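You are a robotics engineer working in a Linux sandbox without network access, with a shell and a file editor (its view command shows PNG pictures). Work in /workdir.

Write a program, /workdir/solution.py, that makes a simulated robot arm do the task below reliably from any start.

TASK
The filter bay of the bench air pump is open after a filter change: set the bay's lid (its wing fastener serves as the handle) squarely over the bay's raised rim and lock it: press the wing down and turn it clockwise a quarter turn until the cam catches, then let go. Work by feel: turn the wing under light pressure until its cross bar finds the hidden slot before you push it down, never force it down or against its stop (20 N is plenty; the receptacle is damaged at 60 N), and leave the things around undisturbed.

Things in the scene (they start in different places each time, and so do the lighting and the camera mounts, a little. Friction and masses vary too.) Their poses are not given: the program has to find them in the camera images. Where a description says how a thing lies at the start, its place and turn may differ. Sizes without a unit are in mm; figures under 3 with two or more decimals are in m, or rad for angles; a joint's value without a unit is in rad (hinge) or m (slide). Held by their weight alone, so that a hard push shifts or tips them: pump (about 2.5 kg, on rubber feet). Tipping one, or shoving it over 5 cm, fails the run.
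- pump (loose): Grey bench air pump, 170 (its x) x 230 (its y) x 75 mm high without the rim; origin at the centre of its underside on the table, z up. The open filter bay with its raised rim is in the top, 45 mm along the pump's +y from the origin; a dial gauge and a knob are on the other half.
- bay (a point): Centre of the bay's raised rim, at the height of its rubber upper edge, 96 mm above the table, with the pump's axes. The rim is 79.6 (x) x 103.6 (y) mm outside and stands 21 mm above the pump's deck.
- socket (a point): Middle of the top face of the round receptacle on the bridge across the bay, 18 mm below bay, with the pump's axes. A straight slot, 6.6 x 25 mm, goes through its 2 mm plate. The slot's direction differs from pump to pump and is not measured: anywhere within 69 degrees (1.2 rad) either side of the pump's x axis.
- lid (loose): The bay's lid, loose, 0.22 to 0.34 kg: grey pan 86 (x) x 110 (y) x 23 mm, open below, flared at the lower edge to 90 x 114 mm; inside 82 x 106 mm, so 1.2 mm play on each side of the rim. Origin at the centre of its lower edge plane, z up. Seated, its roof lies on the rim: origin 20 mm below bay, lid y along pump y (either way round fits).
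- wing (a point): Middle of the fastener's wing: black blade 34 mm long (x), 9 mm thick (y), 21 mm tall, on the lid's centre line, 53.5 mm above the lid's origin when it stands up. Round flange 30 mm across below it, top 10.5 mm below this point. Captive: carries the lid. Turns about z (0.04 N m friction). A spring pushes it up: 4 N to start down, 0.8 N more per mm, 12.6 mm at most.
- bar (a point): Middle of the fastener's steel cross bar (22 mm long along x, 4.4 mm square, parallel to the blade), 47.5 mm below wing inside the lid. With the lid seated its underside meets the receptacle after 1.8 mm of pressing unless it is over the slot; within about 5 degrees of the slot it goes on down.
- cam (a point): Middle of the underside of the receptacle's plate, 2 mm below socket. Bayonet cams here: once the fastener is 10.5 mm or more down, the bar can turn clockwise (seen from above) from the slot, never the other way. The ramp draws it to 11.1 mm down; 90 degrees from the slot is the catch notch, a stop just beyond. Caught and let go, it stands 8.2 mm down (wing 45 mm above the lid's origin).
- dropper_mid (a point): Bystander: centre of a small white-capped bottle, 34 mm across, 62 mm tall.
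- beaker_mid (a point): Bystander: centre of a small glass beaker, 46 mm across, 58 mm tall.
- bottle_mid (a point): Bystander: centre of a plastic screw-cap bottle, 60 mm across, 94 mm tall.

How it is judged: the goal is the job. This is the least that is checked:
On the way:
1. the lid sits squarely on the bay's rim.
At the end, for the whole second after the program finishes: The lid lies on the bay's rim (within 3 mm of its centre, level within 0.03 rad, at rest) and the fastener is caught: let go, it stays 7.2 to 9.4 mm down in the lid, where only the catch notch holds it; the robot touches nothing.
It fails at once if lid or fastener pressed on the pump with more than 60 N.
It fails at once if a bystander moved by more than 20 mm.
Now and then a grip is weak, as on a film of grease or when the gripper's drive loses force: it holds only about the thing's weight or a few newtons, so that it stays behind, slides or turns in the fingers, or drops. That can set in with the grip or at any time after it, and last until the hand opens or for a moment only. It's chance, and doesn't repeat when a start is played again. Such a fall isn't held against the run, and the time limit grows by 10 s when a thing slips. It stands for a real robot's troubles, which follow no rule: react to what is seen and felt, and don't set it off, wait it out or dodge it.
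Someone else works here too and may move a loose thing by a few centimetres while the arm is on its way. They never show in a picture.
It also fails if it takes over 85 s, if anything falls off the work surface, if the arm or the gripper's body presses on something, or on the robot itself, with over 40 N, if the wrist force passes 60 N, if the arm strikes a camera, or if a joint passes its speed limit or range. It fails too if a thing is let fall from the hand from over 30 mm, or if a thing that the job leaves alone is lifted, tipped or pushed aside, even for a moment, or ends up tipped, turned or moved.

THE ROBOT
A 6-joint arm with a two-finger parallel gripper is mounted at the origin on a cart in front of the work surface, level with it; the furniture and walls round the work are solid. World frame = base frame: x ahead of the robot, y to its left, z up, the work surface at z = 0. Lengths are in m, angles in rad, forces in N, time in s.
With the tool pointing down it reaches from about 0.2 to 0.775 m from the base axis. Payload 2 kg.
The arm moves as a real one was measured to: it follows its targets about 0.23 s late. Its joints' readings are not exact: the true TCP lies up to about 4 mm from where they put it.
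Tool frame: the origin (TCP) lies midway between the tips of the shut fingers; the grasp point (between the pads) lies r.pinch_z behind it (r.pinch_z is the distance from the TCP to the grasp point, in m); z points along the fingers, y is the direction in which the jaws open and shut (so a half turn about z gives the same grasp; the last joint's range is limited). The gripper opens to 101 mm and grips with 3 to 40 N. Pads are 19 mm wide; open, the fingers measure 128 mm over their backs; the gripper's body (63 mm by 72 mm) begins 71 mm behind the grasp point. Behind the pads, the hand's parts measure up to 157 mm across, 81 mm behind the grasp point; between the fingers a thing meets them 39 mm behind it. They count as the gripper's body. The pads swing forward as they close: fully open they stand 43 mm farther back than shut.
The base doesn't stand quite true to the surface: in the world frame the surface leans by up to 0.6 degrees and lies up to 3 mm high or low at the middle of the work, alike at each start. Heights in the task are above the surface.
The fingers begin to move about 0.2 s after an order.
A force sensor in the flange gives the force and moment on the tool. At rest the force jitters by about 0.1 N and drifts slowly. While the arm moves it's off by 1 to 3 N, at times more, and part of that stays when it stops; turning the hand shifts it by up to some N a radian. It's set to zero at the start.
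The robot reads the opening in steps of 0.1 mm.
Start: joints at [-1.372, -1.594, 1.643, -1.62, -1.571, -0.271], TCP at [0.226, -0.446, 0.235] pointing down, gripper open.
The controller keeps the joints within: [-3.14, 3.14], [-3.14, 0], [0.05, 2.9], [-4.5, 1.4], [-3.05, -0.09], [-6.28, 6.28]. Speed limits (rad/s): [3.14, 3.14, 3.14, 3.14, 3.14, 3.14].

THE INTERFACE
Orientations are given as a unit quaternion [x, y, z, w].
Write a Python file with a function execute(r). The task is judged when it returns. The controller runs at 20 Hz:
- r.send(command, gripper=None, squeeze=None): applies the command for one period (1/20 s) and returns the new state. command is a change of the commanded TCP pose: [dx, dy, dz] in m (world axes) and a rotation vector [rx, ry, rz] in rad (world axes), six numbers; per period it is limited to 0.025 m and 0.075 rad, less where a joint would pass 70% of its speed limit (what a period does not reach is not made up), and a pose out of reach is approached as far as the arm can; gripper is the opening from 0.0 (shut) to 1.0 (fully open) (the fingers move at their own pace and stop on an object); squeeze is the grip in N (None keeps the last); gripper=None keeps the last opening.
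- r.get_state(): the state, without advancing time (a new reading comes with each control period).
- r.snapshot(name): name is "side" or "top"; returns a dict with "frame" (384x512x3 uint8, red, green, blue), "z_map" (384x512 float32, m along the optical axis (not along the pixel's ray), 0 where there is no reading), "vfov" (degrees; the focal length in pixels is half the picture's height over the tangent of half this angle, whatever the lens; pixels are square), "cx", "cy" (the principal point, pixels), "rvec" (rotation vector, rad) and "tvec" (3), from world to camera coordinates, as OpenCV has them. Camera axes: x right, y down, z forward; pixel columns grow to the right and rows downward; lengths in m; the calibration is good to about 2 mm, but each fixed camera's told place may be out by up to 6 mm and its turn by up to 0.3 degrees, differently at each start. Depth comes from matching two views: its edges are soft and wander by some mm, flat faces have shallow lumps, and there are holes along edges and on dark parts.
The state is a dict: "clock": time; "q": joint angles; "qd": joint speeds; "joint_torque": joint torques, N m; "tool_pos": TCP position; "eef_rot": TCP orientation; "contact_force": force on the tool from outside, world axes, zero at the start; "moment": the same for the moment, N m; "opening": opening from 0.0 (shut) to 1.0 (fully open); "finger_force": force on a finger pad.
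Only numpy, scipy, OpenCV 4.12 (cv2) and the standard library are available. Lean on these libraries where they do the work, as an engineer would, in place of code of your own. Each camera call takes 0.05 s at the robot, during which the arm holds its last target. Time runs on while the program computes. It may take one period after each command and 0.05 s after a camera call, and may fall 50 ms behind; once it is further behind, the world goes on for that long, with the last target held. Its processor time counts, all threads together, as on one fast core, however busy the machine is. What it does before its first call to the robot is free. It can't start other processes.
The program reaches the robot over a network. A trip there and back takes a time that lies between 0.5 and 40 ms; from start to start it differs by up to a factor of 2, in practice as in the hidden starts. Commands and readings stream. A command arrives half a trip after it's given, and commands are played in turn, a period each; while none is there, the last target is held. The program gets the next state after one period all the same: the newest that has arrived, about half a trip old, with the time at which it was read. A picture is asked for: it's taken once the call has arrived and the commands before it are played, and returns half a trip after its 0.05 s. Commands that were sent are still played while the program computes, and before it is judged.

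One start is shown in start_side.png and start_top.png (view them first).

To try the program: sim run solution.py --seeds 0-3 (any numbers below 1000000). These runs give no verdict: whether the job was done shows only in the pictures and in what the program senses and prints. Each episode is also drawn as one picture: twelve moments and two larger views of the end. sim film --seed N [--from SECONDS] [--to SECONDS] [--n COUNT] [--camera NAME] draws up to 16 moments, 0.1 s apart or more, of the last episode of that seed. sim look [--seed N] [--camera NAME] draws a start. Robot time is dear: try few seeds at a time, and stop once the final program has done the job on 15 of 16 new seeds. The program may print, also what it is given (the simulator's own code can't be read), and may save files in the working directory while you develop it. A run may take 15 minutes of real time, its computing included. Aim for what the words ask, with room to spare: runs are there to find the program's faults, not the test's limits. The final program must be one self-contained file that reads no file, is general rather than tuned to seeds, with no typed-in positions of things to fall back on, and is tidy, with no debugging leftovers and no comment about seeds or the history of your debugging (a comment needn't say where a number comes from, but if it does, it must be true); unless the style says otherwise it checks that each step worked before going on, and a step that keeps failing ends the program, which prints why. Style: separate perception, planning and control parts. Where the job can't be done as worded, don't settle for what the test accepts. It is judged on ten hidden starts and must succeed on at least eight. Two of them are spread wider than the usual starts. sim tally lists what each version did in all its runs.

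```bash
cd /workdir; ls -la; sim --help; nproc; python3 -V
```

View /workdir/start_side.png

View /workdir/start_top.png

```text
total 536
drwxr-xr-x  3 agent agent   4096 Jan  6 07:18 .
drwxr-xr-x 23 root  root    4096 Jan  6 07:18 ..
drwxr-xr-x  2 agent agent   4096 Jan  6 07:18 pics
-rw-r--r--  1 agent agent 300036 Jan  1  1970 start_side.png
-rw-r--r--  1 agent agent 229996 Jan  1  1970 start_top.png
usage: sim [-h] {run,look,film,tally} ...

positional arguments:
  {run,look,film,tally}

options:
  -h, --help            show this help message and exit
4
Python 3.13.15
```

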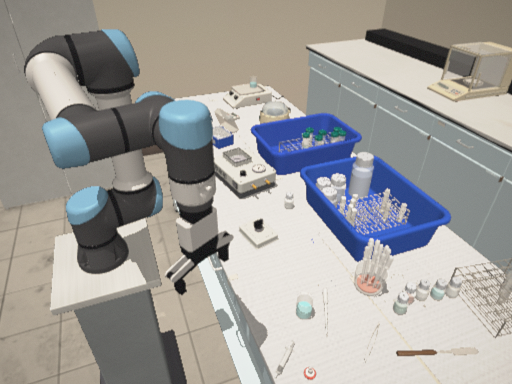

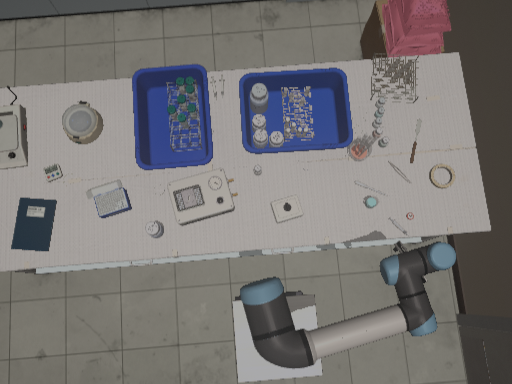

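```bash
cd /workdir; for c in run look film tally; do sim $c --help; done; ls pics; python3 -c "import matplotlib; print('mpl')"; python3 -c "import scipy; print(scipy.__version__)"
cat > cap.py <<'E'
import numpy as np, pickle, time, os
def execute(r):
    s=r.get_state(); print(s, r.pinch_z, [a for a in dir(r) if not a.startswith('_')])
    d={'state':s}
    for n in ('top','side'):
        d[n]=[r.snapshot(n) for _ in range(3)]
        print({k:v for k,v in d[n][0].items() if k not in('frame','z_map')})
    os.makedirs('data',exist_ok=True)
    k=len(os.listdir('data'))
    pickle.dump(d,open('data/cap_%d.pkl'%int(abs(d['top'][0]['tvec'][0])*1e7),'wb'))
E
sim run cap.py --seeds 0-3; ls data pics
```

```text
usage: sim run [-h] [--seeds SEEDS] [--film] program

positional arguments:
  program

options:
  -h, --help     show this help message and exit
  --seeds SEEDS
  --film
usage: sim look [-h] [--seed SEED] [--camera CAMERA]

options:
  -h, --help       show this help message and exit
  --seed SEED
  --camera CAMERA
usage: sim film [-h] [--seed SEED] [--from START] [--to STOP] [--n N]
                [--camera CAMERA]

options:
  -h, --help       show this help message and exit
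  --seed SEED
  --from START
  --to STOP
  --n N
  --camera CAMERA
usage: sim tally [-h] [program]

positional arguments:
  program

options:
  -h, --help  show this help message and exit
1.16.1
seed 0: ran (1.71 s)
  peaks (forces smoothed over 0.04 s; joint_speed as a share of its limit): {'wrist_N': 0.03, 'joint_speed': 0.0}
  printed:
    {'clock': 0.0, 'q': array([-1.372296, -1.5939  ,  1.6434  , -1.6203  , -1.5708  , -0.271308]), 'qd': array([ 0.00141358, -0.0005059 , -0.00222804, -0.00129297, -0.0024561 ,
            0.00010543]), 'joint_torque': array([-6.42717899e-02, -2.10649985e+01, -2.25019752e+01, -2.44608851e+00,
           -1.54463016e-02,  1.90879767e-02]), 'tool_pos': array([ 0.22635898, -0.44581942,  0.23499387]), 'eef_rot': array([ 8.52266211e-01, -5.23108312e-01, -9.45325578e-08,  2.59562737e-06]), 'contact_force': array([0., 0., 0.]), 'moment': array([-5.97932999e-05, -8.41310832e-04,  5.08917672e-04]), 'finger_force': 0.0, 'opening': 1.0003174603174603} 0.015 ['Unreachable', 'get_state', 'pinch_z', 'send', 'snapshot']
    {'vfov': 42.5970912032494, 'cx': 253.54854667702952, 'cy': 192.93661166981332, 'rvec': array([ 2.12061357, -2.11523217,  0.20803639]), 'tvec': array([0.06703638, 0.54198536, 1.84264325])}
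    {'vfov': 54.56250291106795, 'cx': 248.38913806435045, 'cy': 192.89131907247224, 'rvec': array([ 2.1349747 , -0.45152296,  0.21268314]), 'tvec': array([-0.4569899 ,  0.21456198,  1.16071802])}
seed 1: ran (1.73 s)
  peaks (forces smoothed over 0.04 s; joint_speed as a share of its limit): {'wrist_N': 0.03, 'joint_speed': 0.0}
  printed:
    {'clock': 0.0, 'q': array([-1.372296, -1.5939  ,  1.6434  , -1.6203  , -1.5708  , -0.271296]), 'qd': array([ 9.24971834e-05,  4.25371515e-04, -1.94627732e-03, -5.77388103e-04,
            1.22005112e-03,  1.77233086e-03]), 'joint_torque': array([ -0.05393429, -21.12750932, -22.47838144,  -2.43900909,
             0.0372313 ,   0.04441202]), 'tool_pos': array([ 0.22635898, -0.44581942,  0.23499387]), 'eef_rot': array([ 8.52263072e-01, -5.23113426e-01, -9.45169840e-08,  2.59562794e-06]), 'contact_force': array([0., 0., 0.]), 'moment': array([0.00975127, 0.00650047, 0.00367439]), 'finger_force': 0.0, 'opening': 1.0003174603174603} 0.015 ['Unreachable', 'get_state', 'pinch_z', 'send', 'snapshot']
    {'vfov': 42.5970912032494, 'cx': 253.54854667702952, 'cy': 192.93661166981332, 'rvec': array([ 2.10700783, -2.14788555,  0.19061721]), 'tvec': array([0.06332288, 0.50762162, 1.84750362])}
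    {'vfov': 54.56250291106795, 'cx': 248.38913806435045, 'cy': 192.89131907247224, 'rvec': array([ 2.17273005, -0.43439549,  0.20982464]), 'tvec': array([-0.46694816,  0.19256547,  1.17498335])}
seed 2: ran (1.69 s)
  peaks (forces smoothed over 0.04 s; joint_speed as a share of its limit): {'wrist_N': 0.03, 'joint_speed': 0.0}
  printed:
    {'clock': 0.0, 'q': array([-1.372296, -1.5939  ,  1.6434  , -1.6203  , -1.5708  , -0.271296]), 'qd': array([-0.00014574, -0.00076738,  0.00089992,  0.00019139,  0.00029438,
           -0.00129929]), 'joint_torque': array([-6.41005384e-02, -2.11695298e+01, -2.25038381e+01, -2.44703883e+00,
           -1.11207640e-02, -3.43188299e-02]), 'tool_pos': array([ 0.22635898, -0.44581942,  0.23499387]), 'eef_rot': array([ 8.52263072e-01, -5.23113426e-01, -9.45169840e-08,  2.59562794e-06]), 'contact_force': array([0., 0., 0.]), 'moment': array([-0.00014969,  0.00141665,  0.00106828]), 'finger_force': 0.0, 'opening': 1.0003174603174603} 0.015 ['Unreachable', 'get_state', 'pinch_z', 'send', 'snapshot']
    {'vfov': 42.5970912032494, 'cx': 253.54854667702952, 'cy': 192.93661166981332, 'rvec': array([ 2.08434861, -2.14772824,  0.19741618]), 'tvec': array([0.07341788, 0.52580723, 1.87043808])}
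    {'vfov': 54.56250291106795, 'cx': 248.38913806435045, 'cy': 192.89131907247224, 'rvec': array([ 2.13132542, -0.43025602,  0.21055358]), 'tvec': array([-0.46868868,  0.23748426,  1.16711073])}
seed 3: ran (1.7 s)
  peaks (forces smoothed over 0.04 s; joint_speed as a share of its limit): {'wrist_N': 0.03, 'joint_speed': 0.0}
  printed:
    {'clock': 0.0, 'q': array([-1.372296, -1.5939  ,  1.6434  , -1.6203  , -1.5708  , -0.271296]), 'qd': array([-0.00046035,  0.00104312, -0.00010586,  0.00057168, -0.00124058,
           -0.00085066]), 'joint_torque': array([-1.03999082e-01, -2.12401283e+01, -2.25145776e+01, -2.39355733e+00,
            1.13743900e-02, -6.81642974e-03]), 'tool_pos': array([ 0.22635898, -0.44581942,  0.23499387]), 'eef_rot': array([ 8.52263072e-01, -5.23113426e-01, -9.45169840e-08,  2.59562794e-06]), 'contact_force': array([0., 0., 0.]), 'moment': array([-0.00767663,  0.00120237,  0.00585209]), 'finger_force': 0.0, 'opening': 1.0003174603174603} 0.015 ['Unreachable', 'get_state', 'pinch_z', 'send', 'snapshot']
    {'vfov': 42.5970912032494, 'cx': 253.54854667702952, 'cy': 192.93661166981332, 'rvec': array([ 2.10947299, -2.13664738,  0.19104283]), 'tvec': array([0.06095587, 0.52265244, 1.86789854])}
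    {'vfov': 54.56250291106795, 'cx': 248.38913806435045, 'cy': 192.89131907247224, 'rvec': array([ 2.15581441, -0.39983078,  0.24545062]), 'tvec': array([-0.47315297,  0.19216037,  1.17095216])}
4 run
data:
cap_609558.pkl
cap_633228.pkl
cap_670363.pkl
cap_734178.pkl

pics:
Traceback (most recent call last):
  File "<string>", line 1, in <module>
    import matplotlib; print('mpl')
    ^^^^^^^^^^^^^^^^^
ModuleNotFoundError: No module named 'matplotlib'
```

```bash
cd /workdir; sim run cap.py --seeds 4-15 | grep -c ran; cat > vis.py <<'E'
import numpy as np, pickle, glob, cv2, os
def load(): return [pickle.load(open(f,'rb')) for f in sorted(glob.glob('data/cap_*.pkl'),key=os.path.getmtime)]
def cloud(s):
    h,w=s['z_map'].shape; f=h/2/np.tan(np.radians(s['vfov'])/2)
    u,v=np.meshgrid(np.arange(w),np.arange(h)); z=s['z_map']
    P=np.stack([(u-s['cx'])/f*z,(v-s['cy'])/f*z,z],-1)
    R=cv2.Rodrigues(s['rvec'])[0]
    return (P-s['tvec'])@R
if __name__=='__main__':
    D=load()
    ims=[cv2.resize(d['top'][0]['frame'][110:280,100:420,::-1],None,fx=1.5,fy=1.5,interpolation=cv2.INTER_CUBIC) for d in D]
    cv2.imwrite('a.png',np.vstack([np.hstack(ims[i:i+4]) for i in range(0,16,4)]))
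    ims=[cv2.resize(d['side'][0]['frame'][90:330,130:400,::-1],None,fx=1.5,fy=1.5,interpolation=cv2.INTER_CUBIC) for d in D]
    cv2.imwrite('b.png',np.vstack([np.hstack(ims[i:i+4]) for i in range(0,16,4)]))
    for n in('top','side'):
        s=D[0][n][0]; print(-cv2.Rodrigues(s['rvec'])[0].T@s['tvec'])
E
python3 vis.py
```

View /workdir/a.png

View /workdir/b.png

```text
12
[0.1730506  0.04816    1.93226816]
[ 0.10245291 -0.95507309  0.84217996]
```

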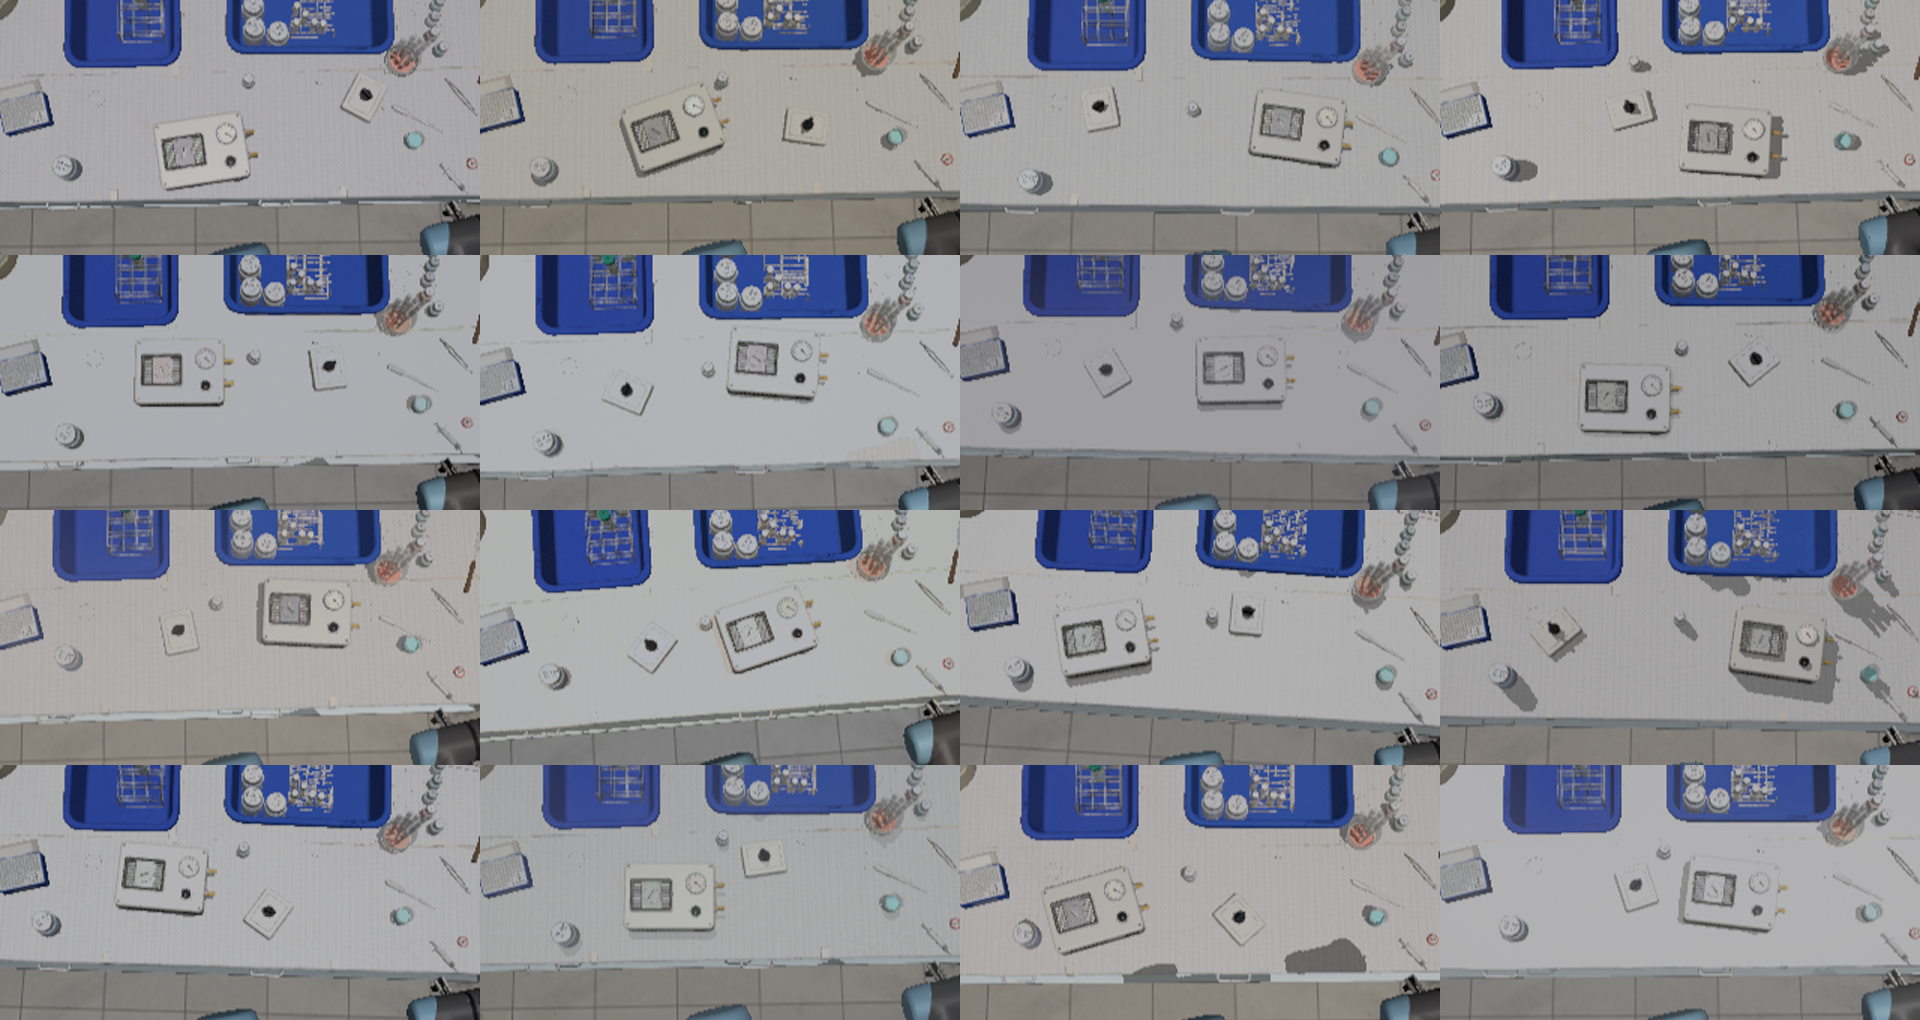

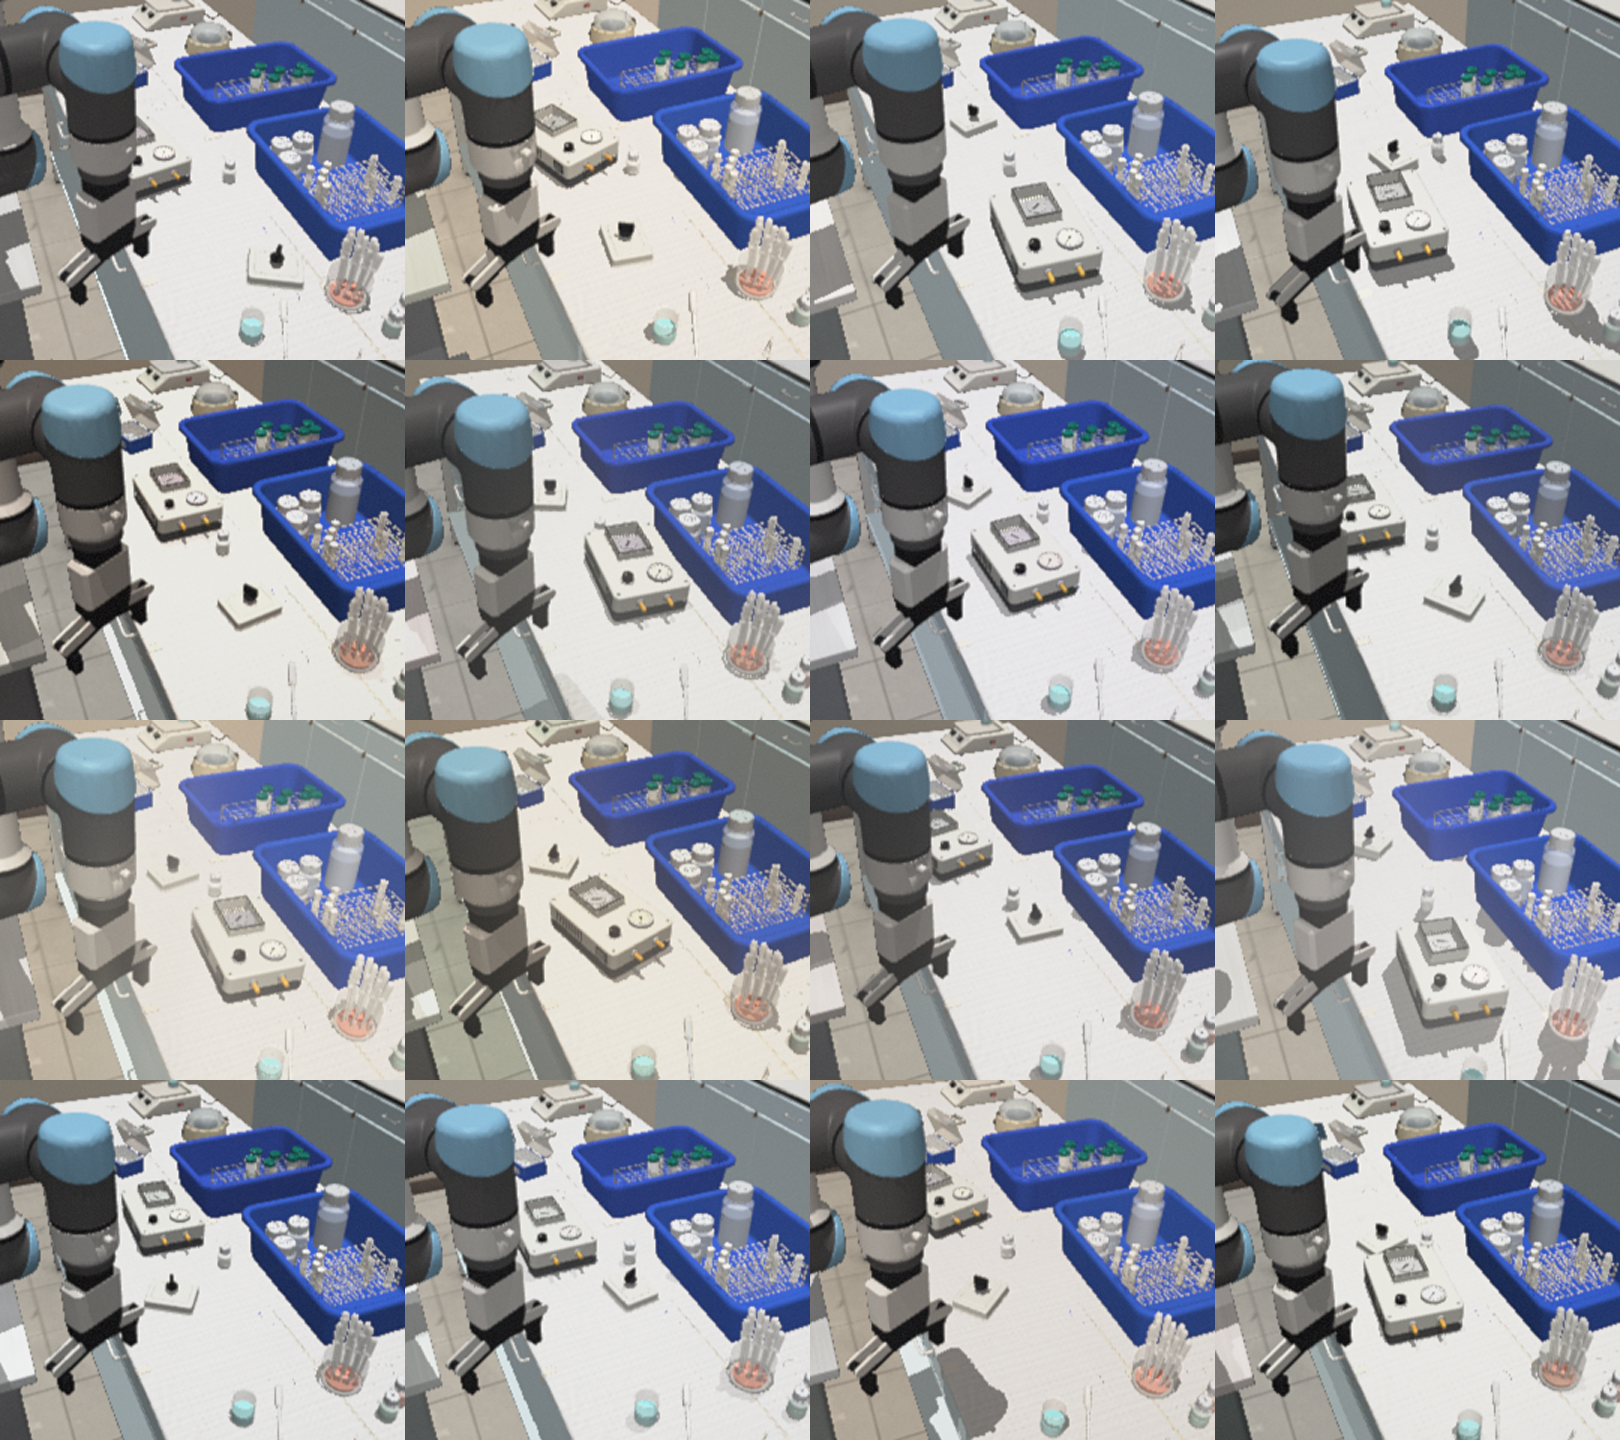

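```bash
cd /workdir; cat > v2.py <<'E'
from vis import *
D=load()
def ortho(s,x0,y0,half,z,res):
    n=int(2*half/res); g=(np.arange(n)-n/2)*res
    X,Y=np.meshgrid(x0-g,y0-g,indexing='ij')
    P=np.stack([X,Y,np.full_like(X,z)],-1)@cv2.Rodrigues(s['rvec'])[0].T+s['tvec']
    f=192/np.tan(np.radians(s['vfov'])/2)
    return cv2.remap(s['frame'],(P[...,0]/P[...,2]*f+s['cx']).astype('f4'),(P[...,1]/P[...,2]*f+s['cy']).astype('f4'),cv2.INTER_CUBIC)
rows=[]
for i in (0,2,6):
    s=D[i]['top'][0]; P=cloud(s); h=np.clip((P[...,2]+.01)/.12*255,0,255).astype('u1'); c=cv2.applyColorMap(h,cv2.COLORMAP_TURBO); c[s['z_map']==0]=0
    rows.append(np.hstack([cv2.resize(x[150:250,150:370],None,fx=4,fy=4,interpolation=cv2.INTER_NEAREST) for x in (s['frame'][...,::-1],c)]))
    a,b=D[i]['top'][:2]; m=(a['z_map']>0)&(b['z_map']>0)
    print(np.std(a['frame'].astype(float)-b['frame']), np.median(np.abs(a['z_map']-b['z_map'])[m]))
cv2.imwrite('a.png',np.vstack(rows))
rows=[]
for i in (1,2,6):
    s=D[i]['side'][0]; P=cloud(s); h=np.clip((P[...,2]+.01)/.12*255,0,255).astype('u1'); c=cv2.applyColorMap(h,cv2.COLORMAP_TURBO); c[s['z_map']==0]=0
    rows.append(np.hstack([cv2.resize(x[145:280,200:350],None,fx=4,fy=4,interpolation=cv2.INTER_NEAREST) for x in (s['frame'][...,::-1],c)]))
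cv2.imwrite('b.png',np.vstack(rows))
E
python3 v2.py
```

View /workdir/a.png

View /workdir/b.png

```text
0.665156724896877 0.006946087
0.6598478103762571 0.0067522526
0.6850597796654719 0.006858349
```

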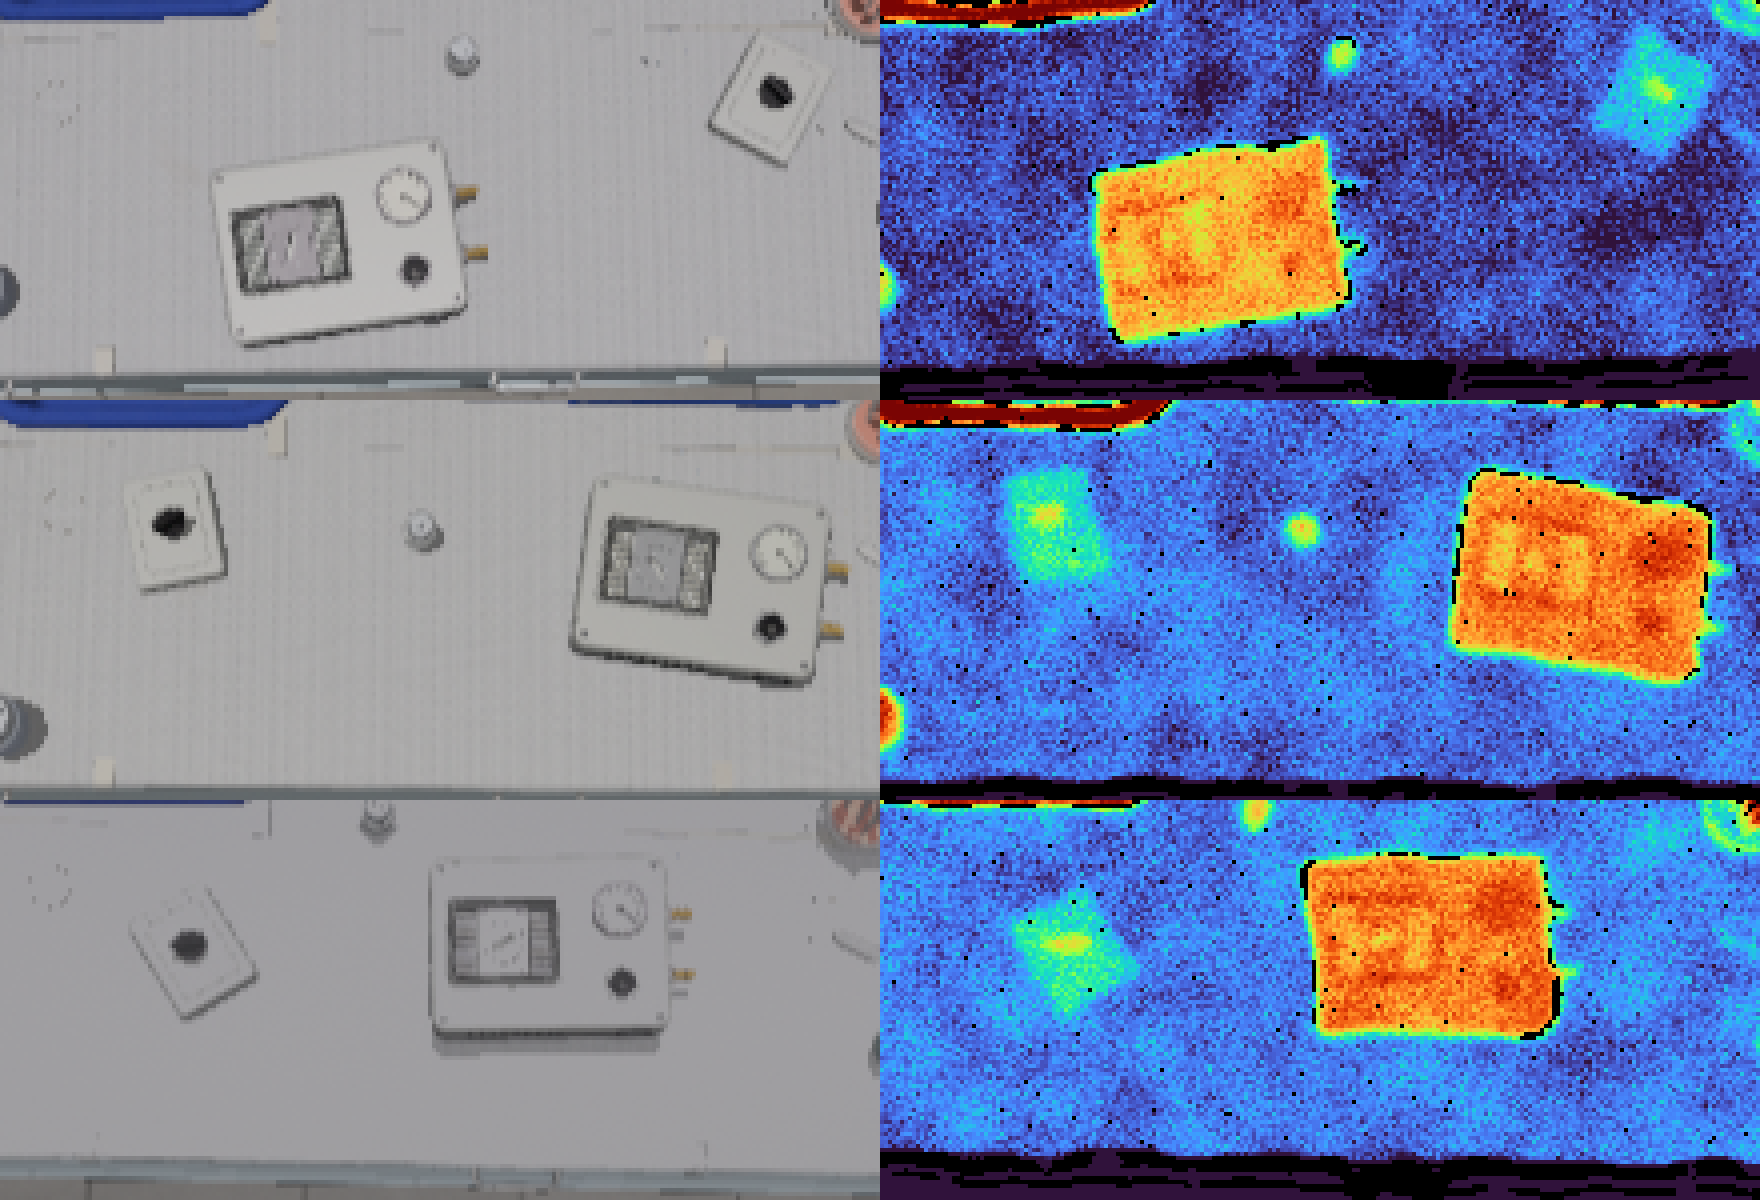

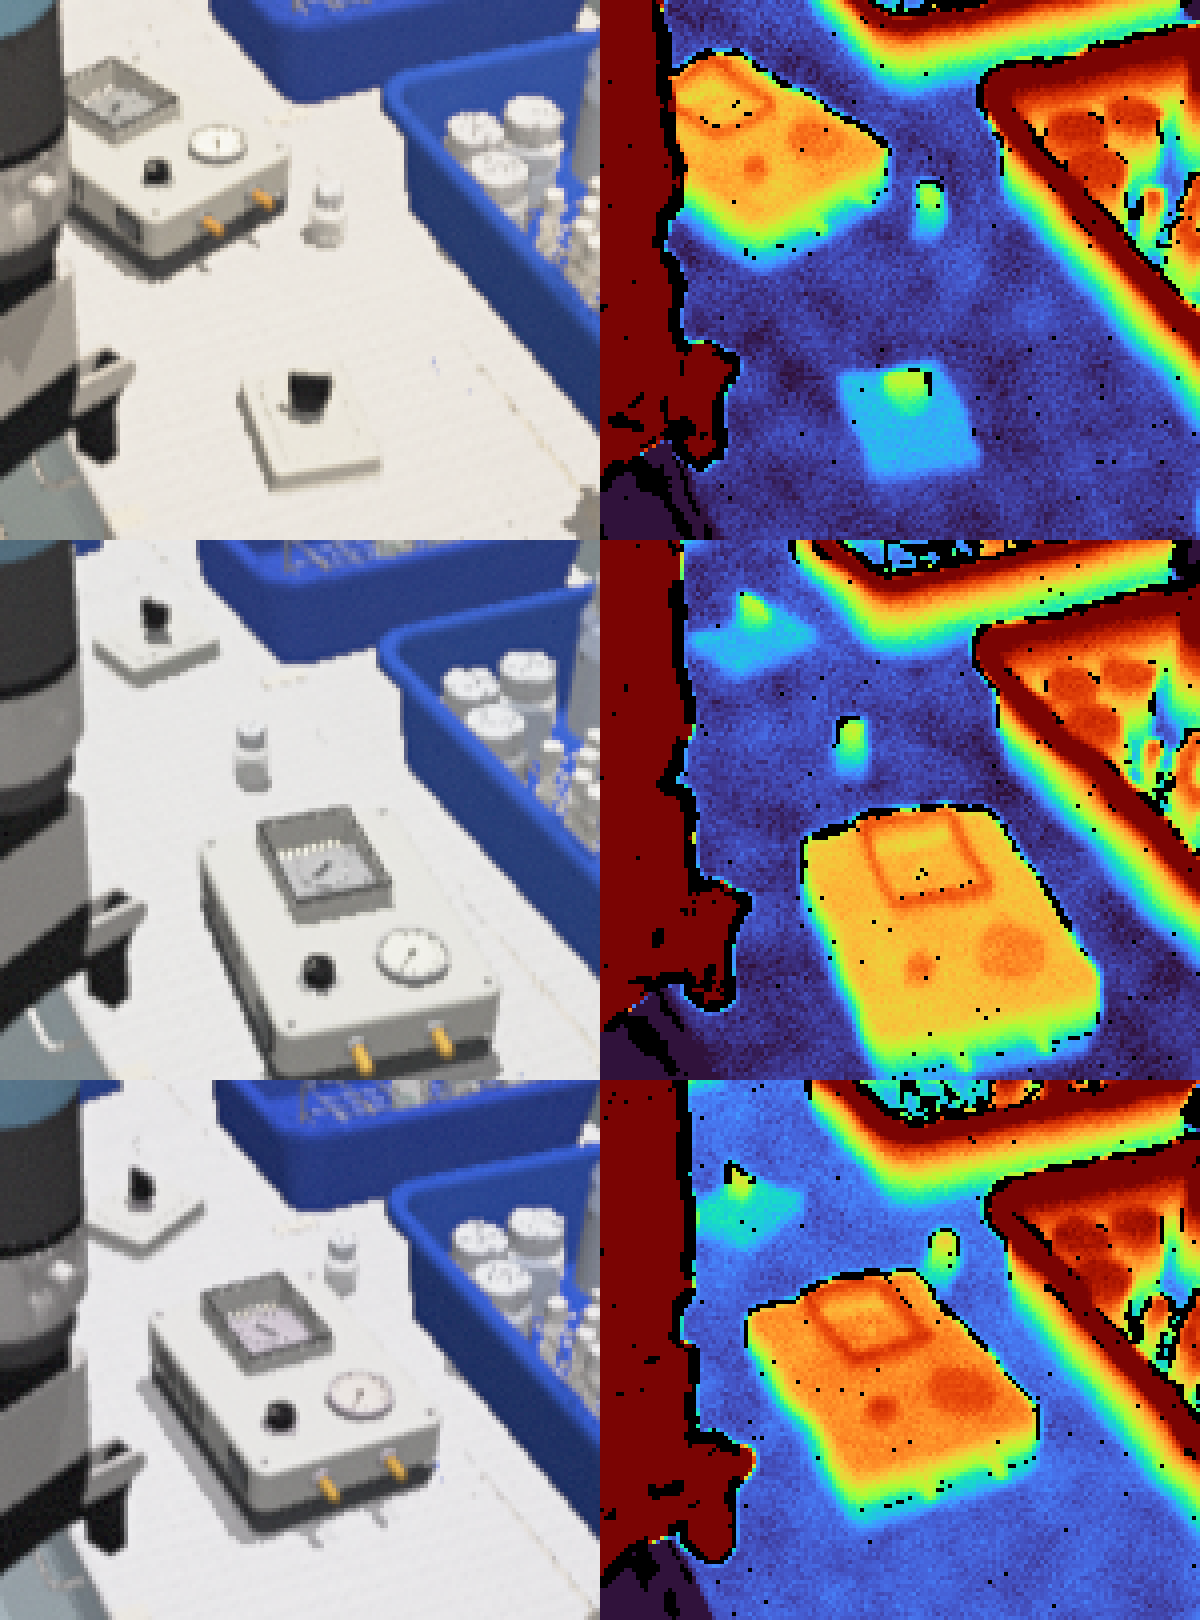

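```bash
cd /workdir; sim look --seed 2; sim look --seed 2 --camera foo; sim film --seed 2 --camera foo; ls -la pics; python3 - <<'E'
from vis import *
D=load()
for d in D:
    out=[]
    for n in ('top','side'):
        P=np.concatenate([cloud(s)[s['z_map']>0] for s in d[n]])
        P=P[(P[:,0]>.33)&(P[:,0]<.65)&(abs(P[:,1])<.5)&(abs(P[:,2])<.025)]
        A=np.c_[P[:,:2]-[.48,0],np.ones(len(P))]; m=np.ones(len(P),bool)
        for t in (.015,.012,.01,.01):
            c=np.linalg.lstsq(A[m],P[m,2],rcond=None)[0]; m=abs(A@c-P[:,2])<t
        out+=list(c*1000)
    print(np.round(out,1))
E
```

```text
picture: /workdir/pics/look_1.png
total 304
drwxr-xr-x 2 agent agent   4096 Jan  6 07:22 .
drwxr-xr-x 4 agent agent   4096 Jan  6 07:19 ..
-rw-r--r-- 1 agent agent 302508 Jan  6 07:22 look_1.png
[ 0.1 -1.3 -1.1  5.2 -2.9 -3.7]
[-0.8  6.  -3.1  4.   1.9 -3.3]
[ 8.   2.1  6.6  1.   5.9 -2.9]
[10.2  2.8  1.8  4.9  7.1  0.7]
[ 1.7  1.3 -2.2  9.4  4.3  4.3]
[ 1.3  2.1 -5.8  2.5  5.8 -1.6]
[ 5.5 -0.1  8.4  6.9  3.3  3.4]
[ 8.3  2.   3.4  3.8  1.7 -0.5]
[ 8.   8.2 -4.3  2.9  7.   6.7]
[ 2.3  3.9  0.7  1.8  0.5 -1.2]
[ 5.6  0.9 -2.1  3.7  8.2 -1.3]
[ 2.1 -0.2 -2.4  3.9  3.3  5.5]
[9.  5.8 1.6 4.3 2.5 1.3]
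[10.3  1.7 -4.3 -2.4  2.6  1.3]
[ 8.3 -0.5  1.4  5.2  3.5  1.8]
[ 3.7  5.8  4.9  1.3  3.2 -4.3]
refused: cameras: side, top
refused: cameras: side, top
```

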